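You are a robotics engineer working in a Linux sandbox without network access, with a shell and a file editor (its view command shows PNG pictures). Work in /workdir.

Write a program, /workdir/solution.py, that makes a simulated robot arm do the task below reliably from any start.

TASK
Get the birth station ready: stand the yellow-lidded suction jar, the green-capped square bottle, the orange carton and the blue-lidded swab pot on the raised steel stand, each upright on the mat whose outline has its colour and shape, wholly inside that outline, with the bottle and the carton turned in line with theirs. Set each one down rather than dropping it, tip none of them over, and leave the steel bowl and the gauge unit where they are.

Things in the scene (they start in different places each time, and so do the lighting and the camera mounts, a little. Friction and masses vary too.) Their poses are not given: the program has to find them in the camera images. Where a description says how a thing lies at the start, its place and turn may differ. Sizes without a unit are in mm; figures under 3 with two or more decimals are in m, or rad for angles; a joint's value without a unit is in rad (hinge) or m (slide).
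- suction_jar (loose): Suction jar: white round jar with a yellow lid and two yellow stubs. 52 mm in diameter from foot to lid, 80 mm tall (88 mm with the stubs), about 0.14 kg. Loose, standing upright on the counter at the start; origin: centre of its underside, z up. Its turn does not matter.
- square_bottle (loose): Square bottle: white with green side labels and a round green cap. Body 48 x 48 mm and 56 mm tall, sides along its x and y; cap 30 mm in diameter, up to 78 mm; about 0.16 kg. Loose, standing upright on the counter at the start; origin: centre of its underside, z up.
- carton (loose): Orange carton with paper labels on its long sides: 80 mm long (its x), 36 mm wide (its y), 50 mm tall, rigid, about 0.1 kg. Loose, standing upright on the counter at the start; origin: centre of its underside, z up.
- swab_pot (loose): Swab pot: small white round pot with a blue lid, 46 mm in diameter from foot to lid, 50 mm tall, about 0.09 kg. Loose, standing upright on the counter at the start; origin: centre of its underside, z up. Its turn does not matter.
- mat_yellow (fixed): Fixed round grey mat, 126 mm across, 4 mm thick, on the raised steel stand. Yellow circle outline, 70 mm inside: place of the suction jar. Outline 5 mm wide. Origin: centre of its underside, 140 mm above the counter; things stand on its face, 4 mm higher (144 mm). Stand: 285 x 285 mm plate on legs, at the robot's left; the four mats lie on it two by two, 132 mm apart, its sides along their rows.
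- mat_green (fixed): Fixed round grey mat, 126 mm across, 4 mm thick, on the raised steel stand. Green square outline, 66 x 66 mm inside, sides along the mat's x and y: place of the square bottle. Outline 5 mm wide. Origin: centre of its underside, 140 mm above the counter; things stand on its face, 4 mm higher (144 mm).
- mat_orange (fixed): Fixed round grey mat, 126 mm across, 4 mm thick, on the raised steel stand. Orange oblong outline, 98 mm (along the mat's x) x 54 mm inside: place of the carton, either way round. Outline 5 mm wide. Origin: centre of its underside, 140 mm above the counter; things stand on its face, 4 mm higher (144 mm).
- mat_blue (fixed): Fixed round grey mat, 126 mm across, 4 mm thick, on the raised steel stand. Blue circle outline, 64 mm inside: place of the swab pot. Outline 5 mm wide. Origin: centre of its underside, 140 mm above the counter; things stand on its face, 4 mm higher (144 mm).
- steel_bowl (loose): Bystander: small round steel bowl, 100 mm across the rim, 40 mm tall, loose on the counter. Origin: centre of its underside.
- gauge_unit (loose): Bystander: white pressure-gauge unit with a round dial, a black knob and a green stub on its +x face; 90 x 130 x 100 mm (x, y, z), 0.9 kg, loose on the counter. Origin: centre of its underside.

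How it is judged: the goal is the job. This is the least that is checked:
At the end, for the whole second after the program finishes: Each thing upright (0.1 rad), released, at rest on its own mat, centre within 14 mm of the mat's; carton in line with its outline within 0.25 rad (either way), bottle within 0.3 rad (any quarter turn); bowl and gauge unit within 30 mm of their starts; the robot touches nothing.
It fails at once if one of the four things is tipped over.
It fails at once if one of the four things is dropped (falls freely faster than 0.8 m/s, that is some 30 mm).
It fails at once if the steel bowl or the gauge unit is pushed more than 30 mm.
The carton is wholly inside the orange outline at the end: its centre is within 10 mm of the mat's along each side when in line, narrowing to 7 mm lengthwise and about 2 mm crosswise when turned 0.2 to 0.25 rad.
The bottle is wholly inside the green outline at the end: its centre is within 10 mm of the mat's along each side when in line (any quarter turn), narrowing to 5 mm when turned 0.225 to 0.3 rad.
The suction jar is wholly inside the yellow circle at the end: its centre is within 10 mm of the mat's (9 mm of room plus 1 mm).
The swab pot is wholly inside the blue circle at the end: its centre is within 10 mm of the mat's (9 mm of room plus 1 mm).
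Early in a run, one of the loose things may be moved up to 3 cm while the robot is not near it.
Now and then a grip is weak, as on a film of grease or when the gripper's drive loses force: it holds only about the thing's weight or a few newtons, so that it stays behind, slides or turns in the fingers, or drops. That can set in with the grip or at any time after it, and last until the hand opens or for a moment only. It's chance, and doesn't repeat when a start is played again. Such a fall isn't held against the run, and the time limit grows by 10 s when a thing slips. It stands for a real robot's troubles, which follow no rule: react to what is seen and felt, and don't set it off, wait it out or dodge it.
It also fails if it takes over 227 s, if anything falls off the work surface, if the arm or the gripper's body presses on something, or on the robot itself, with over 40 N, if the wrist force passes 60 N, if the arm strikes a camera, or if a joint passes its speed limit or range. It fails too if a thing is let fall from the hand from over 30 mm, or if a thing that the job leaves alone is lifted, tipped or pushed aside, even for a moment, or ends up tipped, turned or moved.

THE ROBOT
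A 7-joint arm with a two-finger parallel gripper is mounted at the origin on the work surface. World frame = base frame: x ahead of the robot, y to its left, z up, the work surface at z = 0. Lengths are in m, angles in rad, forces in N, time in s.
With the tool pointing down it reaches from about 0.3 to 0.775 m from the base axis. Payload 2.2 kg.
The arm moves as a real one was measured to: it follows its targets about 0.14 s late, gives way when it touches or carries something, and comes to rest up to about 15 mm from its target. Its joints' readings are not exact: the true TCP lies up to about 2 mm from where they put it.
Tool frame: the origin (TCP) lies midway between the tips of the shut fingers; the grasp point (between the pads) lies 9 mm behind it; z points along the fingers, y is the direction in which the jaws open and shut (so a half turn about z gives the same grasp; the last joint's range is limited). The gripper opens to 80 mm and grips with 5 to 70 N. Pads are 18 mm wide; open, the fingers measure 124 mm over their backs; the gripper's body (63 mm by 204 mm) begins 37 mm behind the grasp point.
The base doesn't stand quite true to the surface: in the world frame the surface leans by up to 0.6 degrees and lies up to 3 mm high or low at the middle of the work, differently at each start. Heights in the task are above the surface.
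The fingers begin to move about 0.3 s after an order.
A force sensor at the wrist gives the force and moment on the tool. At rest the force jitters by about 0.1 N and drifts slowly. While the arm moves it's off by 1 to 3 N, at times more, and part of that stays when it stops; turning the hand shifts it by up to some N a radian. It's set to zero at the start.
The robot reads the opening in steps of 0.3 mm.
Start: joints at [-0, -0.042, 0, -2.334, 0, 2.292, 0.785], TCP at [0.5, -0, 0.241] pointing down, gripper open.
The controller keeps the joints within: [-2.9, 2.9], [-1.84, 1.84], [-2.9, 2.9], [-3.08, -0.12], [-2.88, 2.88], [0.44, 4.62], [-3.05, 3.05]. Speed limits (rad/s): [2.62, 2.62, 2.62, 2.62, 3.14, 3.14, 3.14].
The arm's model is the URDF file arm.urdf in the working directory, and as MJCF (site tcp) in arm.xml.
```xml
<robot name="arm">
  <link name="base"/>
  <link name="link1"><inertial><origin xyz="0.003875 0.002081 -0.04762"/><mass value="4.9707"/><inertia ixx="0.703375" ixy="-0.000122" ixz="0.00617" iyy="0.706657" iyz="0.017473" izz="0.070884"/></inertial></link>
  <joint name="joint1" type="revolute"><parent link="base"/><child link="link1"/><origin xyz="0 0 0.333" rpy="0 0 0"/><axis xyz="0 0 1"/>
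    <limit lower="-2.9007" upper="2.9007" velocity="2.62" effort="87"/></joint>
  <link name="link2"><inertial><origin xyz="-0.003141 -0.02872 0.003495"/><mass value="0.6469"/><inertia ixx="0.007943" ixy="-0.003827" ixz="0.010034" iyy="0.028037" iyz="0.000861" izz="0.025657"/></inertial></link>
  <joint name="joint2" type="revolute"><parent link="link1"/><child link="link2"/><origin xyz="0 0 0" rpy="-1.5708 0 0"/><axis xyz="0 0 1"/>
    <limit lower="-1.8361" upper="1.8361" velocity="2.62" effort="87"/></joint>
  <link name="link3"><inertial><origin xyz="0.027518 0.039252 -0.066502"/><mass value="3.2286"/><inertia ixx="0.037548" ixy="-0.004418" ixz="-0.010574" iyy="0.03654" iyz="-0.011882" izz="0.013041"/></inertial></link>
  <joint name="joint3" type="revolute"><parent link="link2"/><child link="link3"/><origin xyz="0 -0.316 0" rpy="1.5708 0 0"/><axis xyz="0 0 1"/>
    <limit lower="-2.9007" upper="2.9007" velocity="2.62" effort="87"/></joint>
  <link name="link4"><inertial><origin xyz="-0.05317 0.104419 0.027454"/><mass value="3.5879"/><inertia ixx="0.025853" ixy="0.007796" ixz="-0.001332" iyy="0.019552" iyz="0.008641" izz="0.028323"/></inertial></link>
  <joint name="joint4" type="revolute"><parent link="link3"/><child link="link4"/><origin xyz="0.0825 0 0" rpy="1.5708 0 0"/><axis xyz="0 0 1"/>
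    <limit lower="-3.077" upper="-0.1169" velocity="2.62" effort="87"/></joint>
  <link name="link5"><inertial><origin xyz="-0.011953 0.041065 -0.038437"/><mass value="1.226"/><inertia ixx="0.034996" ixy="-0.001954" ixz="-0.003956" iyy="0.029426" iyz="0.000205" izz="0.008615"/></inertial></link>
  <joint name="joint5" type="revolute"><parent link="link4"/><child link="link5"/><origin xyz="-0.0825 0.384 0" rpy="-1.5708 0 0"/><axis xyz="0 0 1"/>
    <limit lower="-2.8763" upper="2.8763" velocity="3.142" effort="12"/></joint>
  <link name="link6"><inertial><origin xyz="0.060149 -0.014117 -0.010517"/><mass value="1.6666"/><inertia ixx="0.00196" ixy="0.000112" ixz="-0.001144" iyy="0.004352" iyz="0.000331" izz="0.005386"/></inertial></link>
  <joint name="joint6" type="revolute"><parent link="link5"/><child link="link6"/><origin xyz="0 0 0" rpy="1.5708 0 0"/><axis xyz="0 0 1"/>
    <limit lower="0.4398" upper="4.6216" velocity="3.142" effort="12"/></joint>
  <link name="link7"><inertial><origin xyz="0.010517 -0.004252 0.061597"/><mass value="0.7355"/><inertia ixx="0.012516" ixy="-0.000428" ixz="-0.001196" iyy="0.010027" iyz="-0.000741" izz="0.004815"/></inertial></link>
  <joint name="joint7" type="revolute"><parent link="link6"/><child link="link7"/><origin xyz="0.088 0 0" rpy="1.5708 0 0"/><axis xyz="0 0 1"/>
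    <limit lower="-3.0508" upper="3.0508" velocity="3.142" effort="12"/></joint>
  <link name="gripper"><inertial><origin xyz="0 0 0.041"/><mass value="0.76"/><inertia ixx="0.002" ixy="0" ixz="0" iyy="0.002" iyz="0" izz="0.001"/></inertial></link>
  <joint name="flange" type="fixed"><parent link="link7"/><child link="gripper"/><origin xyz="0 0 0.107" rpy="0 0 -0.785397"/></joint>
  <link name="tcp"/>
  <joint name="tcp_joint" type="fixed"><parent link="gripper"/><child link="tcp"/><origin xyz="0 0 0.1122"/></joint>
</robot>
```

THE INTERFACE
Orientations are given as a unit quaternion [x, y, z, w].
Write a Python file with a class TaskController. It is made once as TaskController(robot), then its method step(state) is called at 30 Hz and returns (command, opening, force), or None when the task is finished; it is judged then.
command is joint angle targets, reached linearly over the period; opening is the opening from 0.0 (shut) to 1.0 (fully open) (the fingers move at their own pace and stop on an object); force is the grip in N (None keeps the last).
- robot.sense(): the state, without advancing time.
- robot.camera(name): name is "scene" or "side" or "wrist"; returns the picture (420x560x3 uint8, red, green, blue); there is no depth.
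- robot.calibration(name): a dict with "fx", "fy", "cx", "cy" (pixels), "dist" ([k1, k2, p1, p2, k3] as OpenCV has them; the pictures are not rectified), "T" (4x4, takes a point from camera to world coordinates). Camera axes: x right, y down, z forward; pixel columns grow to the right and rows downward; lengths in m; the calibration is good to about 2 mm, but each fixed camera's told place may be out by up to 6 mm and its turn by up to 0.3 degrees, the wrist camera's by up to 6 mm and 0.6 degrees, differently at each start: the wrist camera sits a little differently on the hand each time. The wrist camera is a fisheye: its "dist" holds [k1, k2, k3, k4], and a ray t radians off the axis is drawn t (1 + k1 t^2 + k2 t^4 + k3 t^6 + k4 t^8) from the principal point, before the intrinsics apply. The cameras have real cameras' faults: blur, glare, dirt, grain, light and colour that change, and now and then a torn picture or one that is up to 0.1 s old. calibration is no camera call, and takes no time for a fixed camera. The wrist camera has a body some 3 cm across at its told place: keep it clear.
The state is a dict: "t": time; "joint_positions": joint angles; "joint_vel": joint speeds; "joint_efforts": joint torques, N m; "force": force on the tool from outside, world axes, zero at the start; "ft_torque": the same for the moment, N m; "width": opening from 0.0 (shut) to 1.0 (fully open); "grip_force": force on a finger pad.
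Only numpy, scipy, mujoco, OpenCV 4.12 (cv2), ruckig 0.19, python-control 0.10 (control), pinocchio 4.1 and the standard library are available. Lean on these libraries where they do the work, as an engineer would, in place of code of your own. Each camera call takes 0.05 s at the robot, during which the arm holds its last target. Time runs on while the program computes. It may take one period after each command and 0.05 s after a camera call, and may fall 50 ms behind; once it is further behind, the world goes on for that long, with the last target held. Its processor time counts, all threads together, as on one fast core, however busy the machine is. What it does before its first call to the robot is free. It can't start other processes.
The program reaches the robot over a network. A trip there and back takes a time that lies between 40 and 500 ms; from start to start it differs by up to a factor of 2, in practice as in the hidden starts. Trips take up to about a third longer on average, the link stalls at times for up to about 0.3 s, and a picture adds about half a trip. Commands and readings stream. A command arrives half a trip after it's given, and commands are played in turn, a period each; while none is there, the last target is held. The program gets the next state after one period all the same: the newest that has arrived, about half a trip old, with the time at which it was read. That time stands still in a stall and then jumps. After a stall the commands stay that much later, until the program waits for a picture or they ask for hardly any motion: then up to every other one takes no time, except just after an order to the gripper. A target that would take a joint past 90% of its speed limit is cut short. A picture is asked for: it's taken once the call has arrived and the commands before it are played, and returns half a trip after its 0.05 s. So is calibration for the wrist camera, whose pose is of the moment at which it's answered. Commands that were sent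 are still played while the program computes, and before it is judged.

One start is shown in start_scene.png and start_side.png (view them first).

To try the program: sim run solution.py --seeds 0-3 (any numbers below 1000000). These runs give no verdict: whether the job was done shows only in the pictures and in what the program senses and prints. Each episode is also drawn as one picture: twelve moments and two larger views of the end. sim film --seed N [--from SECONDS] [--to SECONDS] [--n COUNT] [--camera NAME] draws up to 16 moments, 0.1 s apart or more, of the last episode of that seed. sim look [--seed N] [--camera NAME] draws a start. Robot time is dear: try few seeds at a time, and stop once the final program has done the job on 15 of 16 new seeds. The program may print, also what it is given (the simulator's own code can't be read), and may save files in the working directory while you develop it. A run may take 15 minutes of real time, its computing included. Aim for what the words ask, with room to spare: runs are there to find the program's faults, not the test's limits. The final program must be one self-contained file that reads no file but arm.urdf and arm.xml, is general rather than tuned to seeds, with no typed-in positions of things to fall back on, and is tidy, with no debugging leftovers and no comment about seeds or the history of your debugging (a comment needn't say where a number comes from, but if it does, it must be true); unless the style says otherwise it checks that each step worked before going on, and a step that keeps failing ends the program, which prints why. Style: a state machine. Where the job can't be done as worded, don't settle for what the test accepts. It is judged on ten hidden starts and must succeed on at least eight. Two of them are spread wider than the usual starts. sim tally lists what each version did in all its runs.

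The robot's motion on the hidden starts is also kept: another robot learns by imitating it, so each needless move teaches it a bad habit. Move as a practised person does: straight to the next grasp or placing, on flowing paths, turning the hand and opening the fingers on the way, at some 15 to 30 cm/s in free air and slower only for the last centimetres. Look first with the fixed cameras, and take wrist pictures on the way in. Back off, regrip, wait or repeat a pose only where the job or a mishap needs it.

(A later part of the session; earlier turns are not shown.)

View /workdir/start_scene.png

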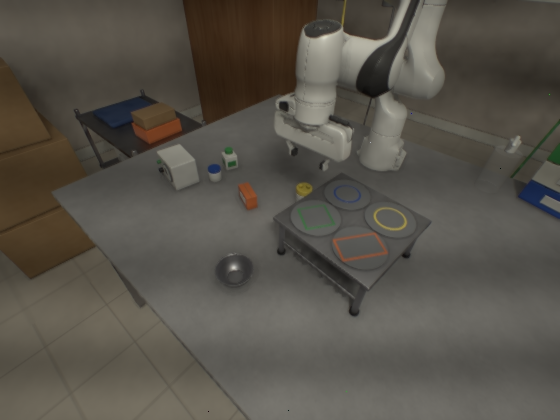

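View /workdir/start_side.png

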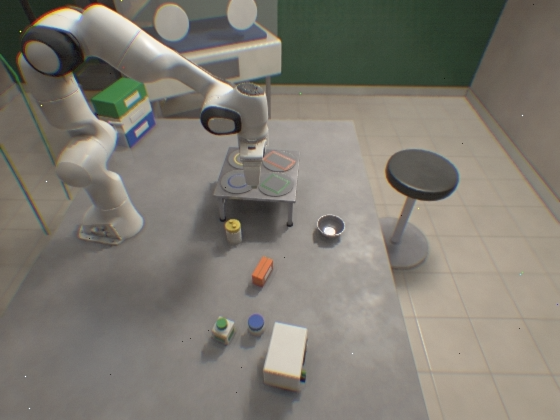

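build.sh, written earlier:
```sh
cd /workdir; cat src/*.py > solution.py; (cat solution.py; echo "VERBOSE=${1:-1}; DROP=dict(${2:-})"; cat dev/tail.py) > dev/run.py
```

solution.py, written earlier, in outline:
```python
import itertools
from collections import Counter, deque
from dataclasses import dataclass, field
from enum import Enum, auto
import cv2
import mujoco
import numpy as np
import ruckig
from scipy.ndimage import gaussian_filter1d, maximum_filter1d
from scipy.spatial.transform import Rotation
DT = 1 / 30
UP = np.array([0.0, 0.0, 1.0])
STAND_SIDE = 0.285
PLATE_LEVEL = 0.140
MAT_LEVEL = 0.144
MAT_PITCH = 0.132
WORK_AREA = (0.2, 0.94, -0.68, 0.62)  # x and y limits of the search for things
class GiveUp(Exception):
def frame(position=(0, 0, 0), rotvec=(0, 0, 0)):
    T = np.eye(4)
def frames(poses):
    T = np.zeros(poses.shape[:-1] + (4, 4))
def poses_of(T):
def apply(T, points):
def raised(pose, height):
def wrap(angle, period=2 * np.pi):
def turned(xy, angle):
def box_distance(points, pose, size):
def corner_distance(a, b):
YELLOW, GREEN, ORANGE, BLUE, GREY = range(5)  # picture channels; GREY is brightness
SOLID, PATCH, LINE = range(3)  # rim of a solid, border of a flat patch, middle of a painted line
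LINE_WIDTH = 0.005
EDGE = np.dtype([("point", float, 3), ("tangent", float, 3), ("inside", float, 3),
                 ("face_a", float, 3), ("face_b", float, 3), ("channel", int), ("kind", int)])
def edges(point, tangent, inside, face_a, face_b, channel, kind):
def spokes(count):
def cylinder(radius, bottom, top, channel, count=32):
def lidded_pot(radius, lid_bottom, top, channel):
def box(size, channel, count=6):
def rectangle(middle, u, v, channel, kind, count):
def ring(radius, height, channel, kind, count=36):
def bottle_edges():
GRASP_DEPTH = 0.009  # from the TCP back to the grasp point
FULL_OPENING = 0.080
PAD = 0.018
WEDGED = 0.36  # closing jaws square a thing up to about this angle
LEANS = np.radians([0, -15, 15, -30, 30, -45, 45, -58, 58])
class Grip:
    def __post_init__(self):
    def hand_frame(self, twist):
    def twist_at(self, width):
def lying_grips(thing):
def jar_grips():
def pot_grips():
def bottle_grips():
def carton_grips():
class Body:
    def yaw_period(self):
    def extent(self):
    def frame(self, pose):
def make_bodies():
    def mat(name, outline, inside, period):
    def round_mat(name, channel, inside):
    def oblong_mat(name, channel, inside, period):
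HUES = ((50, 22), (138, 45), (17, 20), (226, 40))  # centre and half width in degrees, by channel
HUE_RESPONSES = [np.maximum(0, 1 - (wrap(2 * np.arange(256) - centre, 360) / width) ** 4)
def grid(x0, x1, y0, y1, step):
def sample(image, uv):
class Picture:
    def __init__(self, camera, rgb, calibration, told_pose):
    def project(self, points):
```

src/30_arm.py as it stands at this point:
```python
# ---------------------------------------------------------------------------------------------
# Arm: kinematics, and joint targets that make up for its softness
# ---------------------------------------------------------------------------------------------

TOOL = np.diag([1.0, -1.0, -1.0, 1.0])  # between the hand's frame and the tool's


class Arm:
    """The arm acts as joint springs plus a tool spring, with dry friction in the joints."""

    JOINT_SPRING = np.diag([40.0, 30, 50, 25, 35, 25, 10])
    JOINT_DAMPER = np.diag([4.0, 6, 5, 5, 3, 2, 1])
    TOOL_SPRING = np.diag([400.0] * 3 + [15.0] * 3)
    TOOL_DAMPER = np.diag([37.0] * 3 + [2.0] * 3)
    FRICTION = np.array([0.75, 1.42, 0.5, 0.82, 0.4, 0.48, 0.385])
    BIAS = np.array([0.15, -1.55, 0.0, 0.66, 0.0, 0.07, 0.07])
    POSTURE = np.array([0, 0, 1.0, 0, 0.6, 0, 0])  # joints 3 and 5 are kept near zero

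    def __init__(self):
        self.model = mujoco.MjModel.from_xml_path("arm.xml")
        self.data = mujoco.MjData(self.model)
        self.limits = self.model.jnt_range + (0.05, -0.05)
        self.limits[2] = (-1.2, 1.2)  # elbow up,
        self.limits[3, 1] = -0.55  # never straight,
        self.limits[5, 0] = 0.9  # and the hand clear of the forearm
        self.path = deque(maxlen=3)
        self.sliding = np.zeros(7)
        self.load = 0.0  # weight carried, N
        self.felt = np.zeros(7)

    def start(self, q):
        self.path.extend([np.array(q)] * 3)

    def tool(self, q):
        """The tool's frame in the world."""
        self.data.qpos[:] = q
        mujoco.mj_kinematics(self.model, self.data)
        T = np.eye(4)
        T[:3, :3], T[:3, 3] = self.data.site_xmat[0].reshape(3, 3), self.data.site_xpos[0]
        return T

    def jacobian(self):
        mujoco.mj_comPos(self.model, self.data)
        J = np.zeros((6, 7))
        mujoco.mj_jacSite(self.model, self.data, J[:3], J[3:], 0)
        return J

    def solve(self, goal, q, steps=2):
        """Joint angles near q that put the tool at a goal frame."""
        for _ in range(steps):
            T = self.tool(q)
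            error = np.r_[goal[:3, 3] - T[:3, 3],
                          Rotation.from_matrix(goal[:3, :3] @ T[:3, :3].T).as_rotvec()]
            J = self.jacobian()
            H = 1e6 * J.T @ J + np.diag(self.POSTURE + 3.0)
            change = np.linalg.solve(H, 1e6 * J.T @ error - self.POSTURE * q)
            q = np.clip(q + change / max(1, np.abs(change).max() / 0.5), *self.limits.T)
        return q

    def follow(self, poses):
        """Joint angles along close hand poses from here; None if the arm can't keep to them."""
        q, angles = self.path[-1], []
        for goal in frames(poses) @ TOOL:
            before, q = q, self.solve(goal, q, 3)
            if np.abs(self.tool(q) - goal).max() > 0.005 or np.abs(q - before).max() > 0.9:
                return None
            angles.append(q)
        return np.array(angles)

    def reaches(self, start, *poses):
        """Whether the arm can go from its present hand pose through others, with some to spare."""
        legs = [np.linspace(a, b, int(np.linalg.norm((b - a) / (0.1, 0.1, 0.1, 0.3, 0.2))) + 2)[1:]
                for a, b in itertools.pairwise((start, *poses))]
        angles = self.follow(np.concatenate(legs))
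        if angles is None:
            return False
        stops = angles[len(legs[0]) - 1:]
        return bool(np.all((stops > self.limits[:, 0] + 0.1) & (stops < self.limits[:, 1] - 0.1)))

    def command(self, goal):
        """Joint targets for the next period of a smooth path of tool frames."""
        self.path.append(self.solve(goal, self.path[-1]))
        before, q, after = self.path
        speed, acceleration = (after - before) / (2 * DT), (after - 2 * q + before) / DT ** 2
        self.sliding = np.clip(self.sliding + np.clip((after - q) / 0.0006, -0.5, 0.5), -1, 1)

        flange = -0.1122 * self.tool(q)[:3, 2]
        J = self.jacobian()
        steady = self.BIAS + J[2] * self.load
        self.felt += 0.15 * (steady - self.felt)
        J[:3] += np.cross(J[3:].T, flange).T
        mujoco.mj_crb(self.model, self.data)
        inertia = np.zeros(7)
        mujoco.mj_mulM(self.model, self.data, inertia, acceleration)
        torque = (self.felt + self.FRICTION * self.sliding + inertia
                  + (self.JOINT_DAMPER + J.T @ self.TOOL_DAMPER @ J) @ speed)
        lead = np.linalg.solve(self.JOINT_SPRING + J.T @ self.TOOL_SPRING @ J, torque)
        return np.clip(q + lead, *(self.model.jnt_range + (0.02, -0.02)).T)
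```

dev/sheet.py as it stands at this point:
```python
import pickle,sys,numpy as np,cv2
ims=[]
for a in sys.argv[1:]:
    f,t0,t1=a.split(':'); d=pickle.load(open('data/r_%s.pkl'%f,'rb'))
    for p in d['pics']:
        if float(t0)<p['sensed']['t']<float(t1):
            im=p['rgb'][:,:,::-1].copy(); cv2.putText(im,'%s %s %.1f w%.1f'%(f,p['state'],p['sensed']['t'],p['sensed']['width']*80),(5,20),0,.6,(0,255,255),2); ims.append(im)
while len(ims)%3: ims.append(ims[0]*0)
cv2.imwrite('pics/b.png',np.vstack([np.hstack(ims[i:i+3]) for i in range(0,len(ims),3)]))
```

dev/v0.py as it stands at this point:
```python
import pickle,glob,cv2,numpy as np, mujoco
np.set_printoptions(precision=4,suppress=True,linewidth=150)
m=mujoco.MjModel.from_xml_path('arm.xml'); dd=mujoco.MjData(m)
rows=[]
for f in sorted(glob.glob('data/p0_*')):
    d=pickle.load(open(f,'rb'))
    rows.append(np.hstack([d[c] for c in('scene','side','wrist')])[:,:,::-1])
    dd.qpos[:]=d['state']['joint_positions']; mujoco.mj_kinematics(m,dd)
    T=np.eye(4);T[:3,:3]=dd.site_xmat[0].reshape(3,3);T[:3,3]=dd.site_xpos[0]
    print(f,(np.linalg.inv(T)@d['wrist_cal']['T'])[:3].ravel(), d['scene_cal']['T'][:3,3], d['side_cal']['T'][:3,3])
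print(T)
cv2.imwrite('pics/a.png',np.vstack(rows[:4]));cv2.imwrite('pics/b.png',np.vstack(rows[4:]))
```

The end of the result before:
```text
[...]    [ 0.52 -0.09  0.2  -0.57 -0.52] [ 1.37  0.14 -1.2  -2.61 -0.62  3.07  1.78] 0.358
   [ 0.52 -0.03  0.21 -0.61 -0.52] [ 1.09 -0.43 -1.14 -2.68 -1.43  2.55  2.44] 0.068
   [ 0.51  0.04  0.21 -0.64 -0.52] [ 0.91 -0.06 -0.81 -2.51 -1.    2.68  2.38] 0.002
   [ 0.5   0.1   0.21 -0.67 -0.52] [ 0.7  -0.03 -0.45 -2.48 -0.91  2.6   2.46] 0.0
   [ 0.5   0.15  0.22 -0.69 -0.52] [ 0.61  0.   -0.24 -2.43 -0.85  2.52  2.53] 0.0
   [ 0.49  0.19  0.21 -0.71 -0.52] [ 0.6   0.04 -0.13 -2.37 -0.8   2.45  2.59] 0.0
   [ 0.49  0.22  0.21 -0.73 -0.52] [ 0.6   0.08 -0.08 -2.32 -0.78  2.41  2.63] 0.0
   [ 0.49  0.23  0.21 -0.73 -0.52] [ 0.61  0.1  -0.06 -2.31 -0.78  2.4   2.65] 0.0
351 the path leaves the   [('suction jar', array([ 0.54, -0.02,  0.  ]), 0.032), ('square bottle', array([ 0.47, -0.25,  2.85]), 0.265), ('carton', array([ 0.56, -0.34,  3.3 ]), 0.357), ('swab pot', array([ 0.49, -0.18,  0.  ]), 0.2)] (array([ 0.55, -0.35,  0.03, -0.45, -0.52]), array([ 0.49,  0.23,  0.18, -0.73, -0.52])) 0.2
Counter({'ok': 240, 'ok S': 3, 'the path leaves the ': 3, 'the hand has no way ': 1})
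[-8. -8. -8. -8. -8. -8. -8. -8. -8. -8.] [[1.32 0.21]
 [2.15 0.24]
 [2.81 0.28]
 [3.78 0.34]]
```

```bash
cd /workdir; export OMP_NUM_THREADS=1; python - <<'E'
exec(open('dev/sub.py').read())
sub('src/30_arm.py',('''        self.limits[5, 0] = 0.9  # and the hand clear of the forearm
''','''        self.limits[5] = (0.9, 3.0)  # and the hand neither against the forearm nor in line with it
'''))
E
sh dev/build.sh 0 "**{'suction jar':.09,'square bottle':.09,'swab pot':.09}"; python dev/mc3.py 700 > /tmp/a & python dev/mc2.py 150 | grep -v 'no way  ' > /tmp/b & python dev/mc.py 1 > /tmp/c; wait; cat /tmp/a /tmp/b /tmp/c
```

```text
14 the hand has no way  ... [('square bottle', array([0.48, 0.02, 1.33]), -0.059)] (array([ 0.48, -0.34,  0.05,  1.92, -0.  ]), array([ 0.6 ,  0.05,  0.2 ,  1.92, -0.  ])) 1.0
Counter({'ok': 77, 'the hand has no way ': 34, 'ok S': 26})
0 0  ['swab pot room 25 lean 0 h 42 sh 0 tw 0 slide 0 yaw 0.9>0.9']
0 2  ['square bottle room 23 lean -30 h 50 sh 0 tw 0 slide 0 yaw 1.1>1.6']
0 3  ['carton room 8 lean 0 h 33 sh 0 tw 0 slide 0 yaw 1.2>2.5']
0 5  ['square bottle room 13 lean 30 h 50 sh 0 tw 0 slide 0 yaw -1.4>-1.1']
0 7  ['swab pot room 6 lean 30 h 32 sh 0 tw 0 slide 0 yaw -1.6>-1.6']
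0 8  ['swab pot room 21 lean 15 h 32 sh 0 tw 0 slide 0 yaw 0.0>0.0']
0 9  ['carton room 12 lean 15 h 39 sh 15 tw 35 slide 0 yaw 2.0>0.8']
0 11  ['swab pot room 24 lean 0 h 42 sh 0 tw 0 slide 0 yaw 0.2>0.2']
0 12  ['carton room 9 lean 0 h 39 sh 22 tw 0 slide 0 yaw 1.0>-0.2']
0 13  ['square bottle room 9 lean -45 h 50 sh 0 tw 0 slide 0 yaw 1.2>1.9', 'carton room 25 lean -15 h 39 sh 0 tw 0 slide 0 yaw 2.2>2.9']
0 14  ['carton room 15 lean 0 h 39 sh 22 tw 0 slide 0 yaw -0.8>0.1']
0 16  ['carton room 13 lean 15 h 39 sh 0 tw 0 slide 0 yaw 0.1>0.6', 'swab pot room 25 lean 0 h 42 sh 0 tw 0 slide 0 yaw 0.7>0.7']
0 20  ['carton room 24 lean 0 h 39 sh -22 tw 0 slide 0 yaw 1.2>0.4']
0 21  ['square bottle room 15 lean 30 h 50 sh 0 tw 0 slide 0 yaw -1.0>-1.5']
0 22  ['carton room 25 lean 0 h 39 sh 22 tw 0 slide 0 yaw -1.4>0.5']
0 23  ['carton room 19 lean -15 h 39 sh -22 tw 0 slide 0 yaw 1.0>-0.3']
0 24  ['square bottle room 8 lean 0 h 48 sh 0 tw 0 slide 0 yaw -1.6>-1.7']
0 26  ['carton room 25 lean 15 h 39 sh 0 tw 0 slide 0 yaw -0.8>-0.3', 'square bottle room 14 lean 0 h 73 sh 0 tw 0 slide 0 yaw -0.7>-0.2']
0 27  ['carton room 22 lean 0 h 39 sh -15 tw -18 slide 0 yaw -0.4>-0.6']
0 28  ['swab pot room 22 lean 15 h 32 sh 0 tw 0 slide 0 yaw 0.0>0.0']
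0 29  ['swab pot room 17 lean 15 h 32 sh 0 tw 0 slide 0 yaw -0.2>-0.5']
0 33  ['suction jar room 22 lean 30 h 65 sh 0 tw 0 slide 60 yaw -1.6>-1.6']
0 34  ['carton room 17 lean 0 h 39 sh 22 tw 0 slide 0 yaw 1.2>0.7']
0 35  ['square bottle room 5 lean 58 h 73 sh 0 tw 0 slide 60 yaw -1.3>-1.1']
0 36 [0.03 0.1  0.27]
Traceback (most recent call last):
  File "/workdir/dev/mc3.py", line 23, in <module>
    up=c.hover(c.way_in(),.03 if j.slide else t.level+t.extent[2]+.04-j.take[2],f,c.blocks()); go(c,arch(c.target,up,f,c.blocks()),f,c.blocks()); go(c,straight(c.target,j.take))
                                                                                               ~~^^^^^^^^^^^^^^^^^^^^^^^^^^^^^^^^^^^^^^^^^^^^^^^
  File "/workdir/dev/mc3.py", line 11, in go
    c.arm.start(c.arm.follow(m.path[np.linspace(0,len(m.path)-1,40).astype(int)])[-1]); c.target=path[-1]
                ~~~~~~~~~~~~~~~~~~~~~~~~~~~~~~~~~~~~~~~~~~~~~~~~~~~~~~~~~~~~~~~~~^^^^
TypeError: 'NoneType' object is not subscriptable
```

```bash
cd /workdir; export OMP_NUM_THREADS=1; python - <<'E'
exec(open('dev/sub.py').read())
sub('src/30_arm.py',('''        self.limits[5] = (0.9, 3.0)  # and the hand neither against the forearm nor in line with it
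''','''        self.limits[5, 0] = 0.9  # and the hand clear of the forearm
'''),('''        angles = self.follow(np.concatenate(legs))
        if angles is None:
            return False
''','''        way = np.concatenate(legs)
        angles = self.follow(way)
        if angles is None:
            return False
        if np.any((np.abs(way[:, 4]) > 0.2) & (angles[:, 5] > max(2.95, self.path[-1][5] + 0.05))):
            return False  # a leaning hand nearly in line with the forearm would whip the wrist round
'''))
E
sh dev/build.sh 0 "**{'suction jar':.09,'square bottle':.09,'swab pot':.09}"; python dev/mc3.py 700 > /tmp/a & python dev/mc2.py 150 | grep -v 'no way  ' > /tmp/b & python dev/mc.py 1 > /tmp/c; wait; cat /tmp/a /tmp/b /tmp/c
```

```text
14 the hand has no way  ... [('square bottle', array([0.48, 0.02, 1.33]), -0.059)] (array([ 0.48, -0.34,  0.05,  1.92, -0.  ]), array([ 0.6 ,  0.05,  0.2 ,  1.92, -0.  ])) 1.9
499 the hand has no way  ... [('carton', array([ 0.55, -0.34,  3.03]), 0.391)] (array([ 0.52, -0.15,  0.04,  0.03, -0.  ]), array([ 0.54,  0.27,  0.18, -0.24, -0.  ])) 1.4
575 the hand has no way  ... [('square bottle', array([0.56, 0.01, 0.55]), -0.042)] (array([ 0.42, -0.22,  0.02,  0.78, -0.  ]), array([ 0.65,  0.05,  0.17,  2.25, -0.  ])) 0.8
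Counter({'ok': 501, 'ok S': 5, 'the hand has no way ': 3})
[-9.41 -8.   -8.   -8.   -8.   -8.   -8.   -8.   -8.   -8.  ] [[1.32 0.21]
 [2.13 0.24]
 [2.79 0.28]
 [3.8  0.34]]
Counter({'ok': 77, 'ok S': 33, 'the hand has no way ': 27})
0 2  ['square bottle room 23 lean -30 h 50 sh 0 tw 0 slide 0 yaw 1.1>1.6']
0 3  ['carton room 8 lean 0 h 33 sh 0 tw 0 slide 0 yaw 1.2>2.5']
0 5  ['square bottle room 13 lean 30 h 50 sh 0 tw 0 slide 0 yaw -1.4>-1.1']
0 7  ['swab pot room 6 lean 30 h 32 sh 0 tw 0 slide 0 yaw -1.6>-1.6']
0 9  ['carton room 12 lean 15 h 39 sh 15 tw 35 slide 0 yaw 2.0>0.8']
0 12  ['carton room 9 lean 0 h 39 sh 22 tw 0 slide 0 yaw 1.0>-0.2']
0 13  ['square bottle room 9 lean -45 h 50 sh 0 tw 0 slide 0 yaw 1.2>1.9']
0 14  ['carton room 15 lean 0 h 39 sh 22 tw 0 slide 0 yaw -0.8>0.1']
0 20  ['carton room 24 lean 0 h 39 sh -22 tw 0 slide 0 yaw 1.2>0.4']
0 21  ['square bottle room 15 lean 30 h 50 sh 0 tw 0 slide 0 yaw -1.0>-1.5']
0 22  ['carton room 25 lean 0 h 39 sh 22 tw 0 slide 0 yaw -1.4>0.5']
0 23  ['carton room 19 lean -15 h 39 sh -22 tw 0 slide 0 yaw 1.0>-0.3']
0 24  ['square bottle room 8 lean 0 h 48 sh 0 tw 0 slide 0 yaw -1.6>-1.7']
0 26  ['square bottle room 15 lean -15 h 50 sh 0 tw 0 slide 0 yaw -0.7>-0.2']
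0 27  ['carton room 22 lean 0 h 39 sh -15 tw -18 slide 0 yaw -0.4>-0.6']
0 33  ['suction jar room 22 lean 30 h 65 sh 0 tw 0 slide 60 yaw -1.6>-1.6']
0 34  ['carton room 17 lean 0 h 39 sh 22 tw 0 slide 0 yaw 1.2>0.7']
0 35  ['square bottle room 5 lean 58 h 73 sh 0 tw 0 slide 60 yaw -1.3>-1.1']
0 36 [0.03 0.09 0.22]
```

```bash
cd /workdir; sim run dev/run.py --seeds 8,11 | cut -c1-330; sh dev/build.sh 0; sim run dev/run.py --seeds 9,13,33,21
```

```text
seed 8: ran (95.18 s, 3.46 s of it while the program computed)
  peaks (forces smoothed over 0.04 s; joint_speed as a share of its limit): {'wrist_N': 9.21, 'joint_speed': 0.5}
  printed:
    20.9 s: the suction jar slipped out of the fingers
     22.8 SEARCH  >APPROACH suction jar   room  24 err [-0.2  0.1  2.6  0.3 -5.5] w 77.9 gf 0 F [ 0.  -0.  -0.2] found [('suction jar', 0.0, True, [464.0, -300.0, 1362.0]), ('square bottle', 0.0, False, [502.0, -122.0, 1270.0]), ('swab pot', 0.0, False, [370.0, -236.0, 0.0])]
    30.6 s: the swab pot slipped out of the fingers
     32.5 SEARCH  >APPROACH swab pot      room  22 err [-0.   0.   1.7  0.  -4.3] w 71.9 gf 0 F [ 0.1  0.  -0. ] found [('suction jar', 0.0, True, [465.0, -301.0, 1370.0]), ('square bottle', 0.0, False, [502.0, -121.0, 1260.0]), ('swab pot', 0.0, True, [396.0, -205.0, 4402.0])]
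    40.7 s: the square bottle slipped out of the fingers
     42.4 SEARCH  >APPROACH square bottle room  25 err [-0.2 -0.4  2.7 -0.6 -5.4] w 74.1 gf 0 F [-0.6  0.5 -0.2] found [('suction jar', 0.0, True, [466.0, -300.0, 1365.0]), ('square bottle', 0.0, False, [486.0, -22.0, 1221.0]), ('swab pot', 0.0, True, [397.0, -204.0, 4404.0])]
     56.1 APPROACH>DESCEND  swab pot      room  11 err [ 1.1 -0.2  1.7  3.2  3.5] w 71.9 gf 0 F [ 4.4 -0.1  0.3] GRIP lean 1.57 h 0.020 sh 0.000 tw 0.00 slide 0.00
    61.0 s: the swab pot can't be made out in the hand
    63.4 s: the swab pot can't be seen to stand where it was put
     66.1 SEARCH  >APPROACH swab pot      room  11 err [ 1.4 -0.1  1.8  2.2  3.4] w 71.9 gf 0 F [5.3 1.1 0.1] found [('suction jar', 0.0, True, [465.0, -299.0, 1366.0]), ('swab pot', 0.0, True, [421.0, -100.0, 4783.0])]
     68.9 APPROACH>DESCEND  swab pot      room  16 err [-0.1 -1.2 -0.4  9.5 12. ] w 71.9 gf 0 F [ 4.9  0.6 -1.8] GRIP lean 0.79 h 0.032 sh 0.000 tw 0.00 slide 0.00
     81.2 APPROACH>DESCEND  suction jar   room  14 err [ 1.3  1.   0.9 -3.5 -4.7] w 77.9 gf 0 F [5.  1.8 0.9] GRIP lean -0.79 h 0.065 sh 0.000 tw 0.00 slide 0.00
    88.6 s: the suction jar can't be made out in the hand
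     93.6 INSPECT >DONE     suction jar   room  14 err [ 0.6  0.5  2.1 -6.2 -9.8] w 77.9 gf 0 F [ 4.4 -0.2 -1.8] | [-0.  -0.6  0. ] | [-0.5  0.3  7.2] | [ 0.5 -0.9  4.4] | [ 1.1 -1.3  0. ]
       cal [-0.7  1.2  3.4] [ 1.  -2.5 -0.5  4.5 -2.9 -8.8]
    Done: all four things stand inside their outlines.
    weak drive [19.4 39.8] 66 0.0
    data/r_1855.pkl
seed 11: ran (97.98 s, 3.47 s of it while the program computed)
  peaks (forces smoothed over 0.04 s; joint_speed as a share of its limit): {'wrist_N': 7.77, 'joint_speed': 0.52}
  printed:
    22.1 s: the swab pot slipped out of the fingers
     24.2 SEARCH  >APPROACH swab pot      room  22 err [-0.4 -1.   2.   2.2 -1.8] w 71.9 gf 0 F [ 0.2 -0.3  0.1] found [('suction jar', 0.0, False, [429.0, -404.0, 0.0]), ('square bottle', 0.0, False, [543.0, -336.0, 627.0]), ('swab pot', 0.0, True, [419.0, -148.0, 4890.0])]
     28.6 APPROACH>DESCEND  swab pot      room  17 err [ 2.6  1.1  1.1 -7.7 -2.4] w 71.9 gf 0 F [ 1.4 -0.4 -0.7] GRIP lean 0.79 h 0.032 sh 0.000 tw 0.00 slide 0.00
    47.7 s: the suction jar slipped out of the fingers
     49.8 SEARCH  >APPROACH suction jar   room  25 err [-0.5  0.3  2.6  1.7  5.9] w 77.9 gf 0 F [1.1 1.8 0.4] found [('suction jar', 0.0, True, [394.0, -384.0, 4381.0]), ('square bottle', 0.0, False, [545.0, -334.0, 628.0])]
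     53.6 APPROACH>DESCEND  suction jar   room  20 err [ 3.   0.2  0.6 -5.9  0.6] w 77.9 gf 0 F [ 0.1 -1.4 -1.1] GRIP lean 0.52 h 0.065 sh 0.000 tw 0.00 slide 0.00
    73.6 s: the square bottle slipped out of the fingers
     75.8 SEARCH  >APPROACH square bottle room  23 err [ 0.3 -1.1  3.1  3.4  8. ] w 74.1 gf 0 F [1.2 0.7 0.3] found [('square bottle', 0.0, True, [586.0, -259.0, 5648.0])]
     79.2 APPROACH>DESCEND  square bottle room  17 err [ 1.7  2.2 -0.1 -6.1 -1.1] w 74.1 gf 0 F [ 2.1  1.3 -0. ] GRIP lean 1.01 h 0.050 sh 0.000 tw 0.00 slide 0.00
    86.2 s: the square bottle shifted in the fingers
    90.4 s: the square bottle can't be seen to stand where it was put
     93.4 SEARCH  >INSPECT  square bottle room  17 err [ 0.3 -0.6 -0.6 -2.  -0.6] w 74.1 gf 0 F [ 1.6 -0.1 -0.4] found []
     96.2 INSPECT >DONE     square bottle room  17 err [ 0.6 -2.5 -1.3  5.8 -6.3] w 74.1 gf 0 F [ 1.6 -0.3 -0.4] | [ 0.8 -1.6  0. ] | [ 4.2  0.7 47.4] | [  0.   -0.6 -20.5] | [ 2.1 -2.2  0. ]
       cal [-3.2 -1.  -0.6] [-2.  -4.7 -4.6  1.2 -6.9 -7.2]
    Done: all four things stand inside their outlines.
    weak drive [20.6 72.8] 64 0.0
    data/r_1854.pkl
seed 8 drawn, picture: /workdir/pics/film_53_8.png
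seed 11 drawn, picture: /workdir/pics/film_53_11.png
2 run
seed 9: ran (68.34 s, 0.5 s of it while the program computed)
  peaks (forces smoothed over 0.04 s; joint_speed as a share of its limit): {'wrist_N': 5.29, 'joint_speed': 0.58}
  printed:
      5.2 APPROACH>DESCEND  carton        room  12 err [0.8 0.4 0.1 4.3 3.4] w 80.1 gf 0 F [-2.1  2.2 -0.6] GRIP lean 0.26 h 0.039 sh 0.015 tw 0.61 slide 0.00
    8.1 s: the carton can't be made out in the hand
    8.1 s: the carton shifted in the fingers
    8.2 s: the grip on the carton is weak
    14.6 s: the carton shifted in the fingers
    20.7 s: the carton is not well inside its outline
     66.8 INSPECT >DONE     swab pot      room  19 err [-0.  -1.8  0.7  1.  -1.7] w 71.9 gf 0 F [-0.5  1.8 -0.4] | [ 0.1 -2.   0. ] | [ 0.3 -1.  -5.6] | [  1.1  -0.4 -19.8] | [0.9 0.3 0. ]
       cal [-1.1 -1.7  6.3] [-3.5 -1.7  0.9 -3.2  0.2 -3.8]
    Done: all four things stand inside their outlines.
    weak drive [7.  7.1] 5 0.0003679812089840695
    data/r_7003.pkl
seed 13: ran (59.81 s, 0.98 s of it while the program computed)
  peaks (forces smoothed over 0.04 s; joint_speed as a share of its limit): {'wrist_N': 5.89, 'joint_speed': 0.49}
  printed:
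      6.8 APPROACH>DESCEND  square bottle room   9 err [-0.2 -0.2  0.6  3.4 10.2] w 74.1 gf 0 F [ 0.8 -3.1 -2. ] GRIP lean -0.79 h 0.050 sh 0.000 tw 0.00 slide 0.00
     33.6 APPROACH>DESCEND  swab pot      room  11 err [0.7 1.1 0.4 3.  5.6] w 71.9 gf 0 F [ 2.1 -1.5  0.1] GRIP lean 0.26 h 0.032 sh 0.000 tw 0.00 slide 0.00
     58.2 INSPECT >DONE     carton        room  23 err [-0.3 -0.5  0.7  0.4  9.4] w 61.9 gf 0 F [ 3.7 -0.8  0.3] | [0.4 2.3 0. ] | [-0.9  0.1  2.6] | [ -0.2  -0.7 -20.1] | [-0.6  2.3  0. ]
       cal [0.1 5.5 5.7] [-4.  -2.4  1.6 -4.8 -2.7 -4.8]
    Done: all four things stand inside their outlines.
    data/r_7002.pkl
seed 33: ran (69.93 s, 0.8 s of it while the program computed)
  peaks (forces smoothed over 0.04 s; joint_speed as a share of its limit): {'wrist_N': 5.04, 'joint_speed': 0.34}
  printed:
      5.7 APPROACH>DESCEND  suction jar   room  22 err [ 0.5  0.1  0.7 -2.2 -2.8] w 77.9 gf 0 F [ 0.8 -1.1 -0.2] GRIP lean 0.52 h 0.065 sh 0.000 tw 0.00 slide 0.06
    8.4 s: the grip on the suction jar is weak
    57.1 s: the suction jar is not in its place
     57.1 INSPECT >APPROACH swab pot      room  21 err [-0.3  0.7 -0.3 -1.6 -7.3] w 71.9 gf 0 F [-0.2 -0.4 -0.5] | [-2.2  7.9  0. ] | [-0.   0.6  0.1] | [ 0.7  1.  -3.9] | [1.1 1.5 0. ]
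       cal [-1.1  0.8  6.5] [-2.1  4.1 -0.4 -1.5  5.2 -9.7]
     68.2 INSPECT >DONE     suction jar   room  25 err [-0.9  0.9  0.3 -0.9 -7.8] w 77.9 gf 0 F [-0.3 -0.7 -0.4] | [0.6 1.2 0. ] | [-0.5  0.6 -1.5] | [ 0.6  0.9 -1.6] | [0.9 1.5 0. ]
       cal [-1.1  0.7  6.7] [-2.1  4.2 -0.5 -1.7  5.4 -9.6]
    Done: all four things stand inside their outlines.
    weak drive [8.  8.4] 13 5.509622320532799
    data/r_7004.pkl
seed 21: ran (52.48 s, 1.0 s of it while the program computed)
  peaks (forces smoothed over 0.04 s; joint_speed as a share of its limit): {'wrist_N': 5.31, 'joint_speed': 0.3}
  printed:
     16.8 APPROACH>DESCEND  square bottle room  14 err [-0.  -1.4 -0.6  4.8 -9.7] w 74.1 gf 0 F [-0.3 -0.2  0.2] GRIP lean 0.52 h 0.050 sh 0.000 tw 0.00 slide 0.00
     50.9 INSPECT >DONE     swab pot      room  19 err [-1.4  1.1  0.8 -2.3  7.8] w 71.9 gf 0 F [-0.3 -1.1  0. ] | [0.8 0.4 0. ] | [-0.2 -2.4 27.7] | [1.  0.1 2.9] | [-0.  -0.4  0. ]
       cal [ 0.9 -0.4  7.2] [-0.4  0.5  1.5  0.8 -6.5 -3. ]
    Done: all four things stand inside their outlines.
    data/r_7005.pkl
seed 9 drawn, picture: /workdir/pics/film_57_9.png
seed 13 drawn, picture: /workdir/pics/film_57_13.png
seed 21 drawn, picture: /workdir/pics/film_57_21.png
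seed 33 drawn, picture: /workdir/pics/film_57_33.png
4 run
```

```bash
cd /workdir; export OMP_NUM_THREADS=1; cat > dev/t8.py <<'E'
import pickle,glob,sys,time
sys.path.insert(0,'.')
from solution import *
np.set_printoptions(precision=1,suppress=True,linewidth=170)
c=TaskController(None); S=c.survey; ims=[]
for a in sys.argv[1:]:
    f,t0,t1=a.split(':'); d=pickle.load(open('data/r_%s.pkl'%f,'rb'))
    for r in d['pics']:
        if r['state'] not in('CARRY','RELEASE') or r['sensed']['width']<.1 or not float(t0)<r['sensed']['t']<float(t1): continue
        th=[t for t in c.things if t.name==r['thing']][0]; S.x=r['x']; p=Picture('wrist',r['rgb'],r['cal'],r['T'])
        cam=np.linalg.inv(r['hand'])@S.camera_pose(p); h0=r['held']
        c.sensed=r['sensed']; c.held=h0; c.job=Job(th,*[None]*7); ok=c.measure_held(p); h=c.held
        txt='%s %s %.1f w%.0f ok%d %s %s'%(f,r['state'][:3],r['sensed']['t'],r['sensed']['width']*80,ok,(h-h0)[:3,3]*1e3,(Rotation.from_matrix((h@np.linalg.inv(h0))[:3,:3]).as_rotvec()*1e3).round())
        print(txt,[round(fit_held(p,cam,th,h0,s)[1],2) for s in(.001,.1)])
        im=cv2.resize(r['rgb'][130:350,210:430,::-1],None,fx=2,fy=2,interpolation=cv2.INTER_CUBIC); im=cv2.convertScaleAbs(im,alpha=120/im.mean())
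        P=lambda u:tuple(((u-(210,130)+.5)*2).astype(int).tolist())
        for hh,col in((h0,(255,0,255)),(h,(255,255,0))):
            for uv in Contour(p,cam,th.edges,hh).uv: cv2.circle(im,P(uv),2,col,-1)
        cv2.putText(im,txt,(2,14),0,.4,(0,255,255)); ims.append(im)
while len(ims)%4: ims.append(ims[0]*0)
cv2.imwrite('pics/a.png',np.vstack([np.hstack(ims[i:i+4]) for i in range(0,len(ims),4)]))
E
python dev/t8.py 7003:0:21 7004:0:17 1854:80:91 1855:58:64 1855:85:92;python - <<'E'
import pickle,numpy as np
L=pickle.load(open('data/r_7003.pkl','rb'))['log']
print([(l['state'][:3],round(l['st']['t'],1),round(l['st']['width']*80,1),round(l['st']['grip_force'])) for l in L if 6.6<l['st']['t']<11][::2])
E
```

View /workdir/pics/a.png

```text
7003 CAR 7.6 w36 ok0 [0. 0. 0.] [-0.  0. -0.] [np.float64(0.08), np.float64(0.08)]
7003 CAR 8.1 w36 ok0 [0. 0. 0.] [-0.  0. -0.] [np.float64(0.08), np.float64(0.08)]
7003 CAR 14.6 w35 ok1 [15.1 -0.9  1.7] [ -22. -764.   29.] [np.float64(0.48), np.float64(0.42)]
7003 CAR 18.5 w35 ok1 [-0.6 -0.5 -0.9] [ 1.  0. -0.] [np.float64(0.83), np.float64(0.83)]
7003 REL 20.7 w72 ok1 [ -0.    1.4 -14.6] [ 5. -0. -3.] [np.float64(0.83), np.float64(0.83)]
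7004 CAR 14.8 w51 ok1 [-1.5 -0.1 -3. ] [0. 0. 0.] [np.float64(0.81), np.float64(0.88)]
1854 CAR 86.2 w47 ok1 [-5.3  0.7 -2.5] [ -5. 200.   4.] [np.float64(0.48), np.float64(0.64)]
1854 CAR 87.9 w47 ok1 [-0.4  0.2 -0.6] [ 12.   0. -11.] [np.float64(0.72), np.float64(0.76)]
1854 REL 90.4 w74 ok1 [-0.   0.4 -6.2] [-15. 185.  17.] [np.float64(0.64), np.float64(0.6)]
1855 CAR 60.5 w45 ok0 [0. 0. 0.] [0. 0. 0.] [np.float64(0.0), np.float64(0.0)]
1855 CAR 61.0 w45 ok0 [0. 0. 0.] [0. 0. 0.] [np.float64(0.0), np.float64(0.0)]
1855 REL 63.4 w72 ok0 [0. 0. 0.] [0. 0. 0.] [np.float64(0.0), np.float64(0.0)]
1855 CAR 88.0 w51 ok0 [0. 0. 0.] [0. 0. 0.] [np.float64(0.04), np.float64(0.04)]
1855 CAR 88.6 w51 ok0 [0. 0. 0.] [0. 0. 0.] [np.float64(0.04), np.float64(0.04)]
1855 REL 91.4 w78 ok1 [1.2 3.8 3.6] [ 0. -0.  0.] [np.float64(0.74), np.float64(0.83)]
[('CLO', 6.6, 76.0, 0), ('CLO', 6.7, 70.0, 0), ('CLO', 6.7, 63.4, 0), ('CLO', 6.8, 57.8, 1), ('CLO', 6.9, 51.2, 2), ('CLO', 6.9, 45.2, 35), ('CAR', 7.0, 41.8, 0), ('CAR', 7.1, 35.8, 22), ('CAR', 7.1, 35.8, 7), ('REG', 8.2, 35.8, 7), ('REG', 8.3, 35.8, 7), ('REG', 8.3, 35.8, 7), ('REG', 8.4, 35.8, 7), ('REG', 8.5, 35.8, 7), ('REG', 8.6, 35.8, 7), ('REG', 8.6, 35.8, 7), ('REG', 8.7, 35.8, 7), ('REG', 8.8, 35.8, 7), ('REG', 8.8, 36.1, 0), ('REG', 8.8, 38.0, 0), ('CLO', 8.9, 46.5, 0), ('CLO', 9.0, 48.7, 0), ('CLO', 9.1, 49.6, 0), ('CLO', 9.1, 49.6, 0), ('CLO', 9.2, 49.9, 0), ('CLO', 9.3, 49.9, 0), ('CLO', 9.3, 49.9, 0), ('CLO', 9.4, 49.9, 0), ('CLO', 9.4, 49.9, 0), ('CLO', 9.5, 49.6, 0), ('CLO', 9.6, 45.8, 0), ('CLO', 9.7, 39.9, 0), ('CLO', 9.7, 35.5, 40), ('CAR', 9.8, 35.5, 40), ('CAR', 9.9, 35.5, 40), ('CAR', 9.9, 35.5, 40), ('CAR', 10.0, 35.5, 40), ('CAR', 10.0, 35.5, 40), ('CAR', 10.1, 35.5, 40), ('CAR', 10.2, 35.5, 40), ('CAR', 10.3, 35.5, 40), ('CAR', 10.3, 35.5, 40), ('CAR', 10.4, 35.5, 40), ('CAR', 10.5, 35.5, 40), ('CAR', 10.6, 35.5, 40), ('CAR', 10.6, 35.5, 40), ('CAR', 10.7, 35.5, 40), ('CAR', 10.8, 35.5, 40), ('CAR', 10.8, 35.5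, 40), ('CAR', 10.9, 35.5, 40), ('CAR', 10.9, 35.5, 40)]
```

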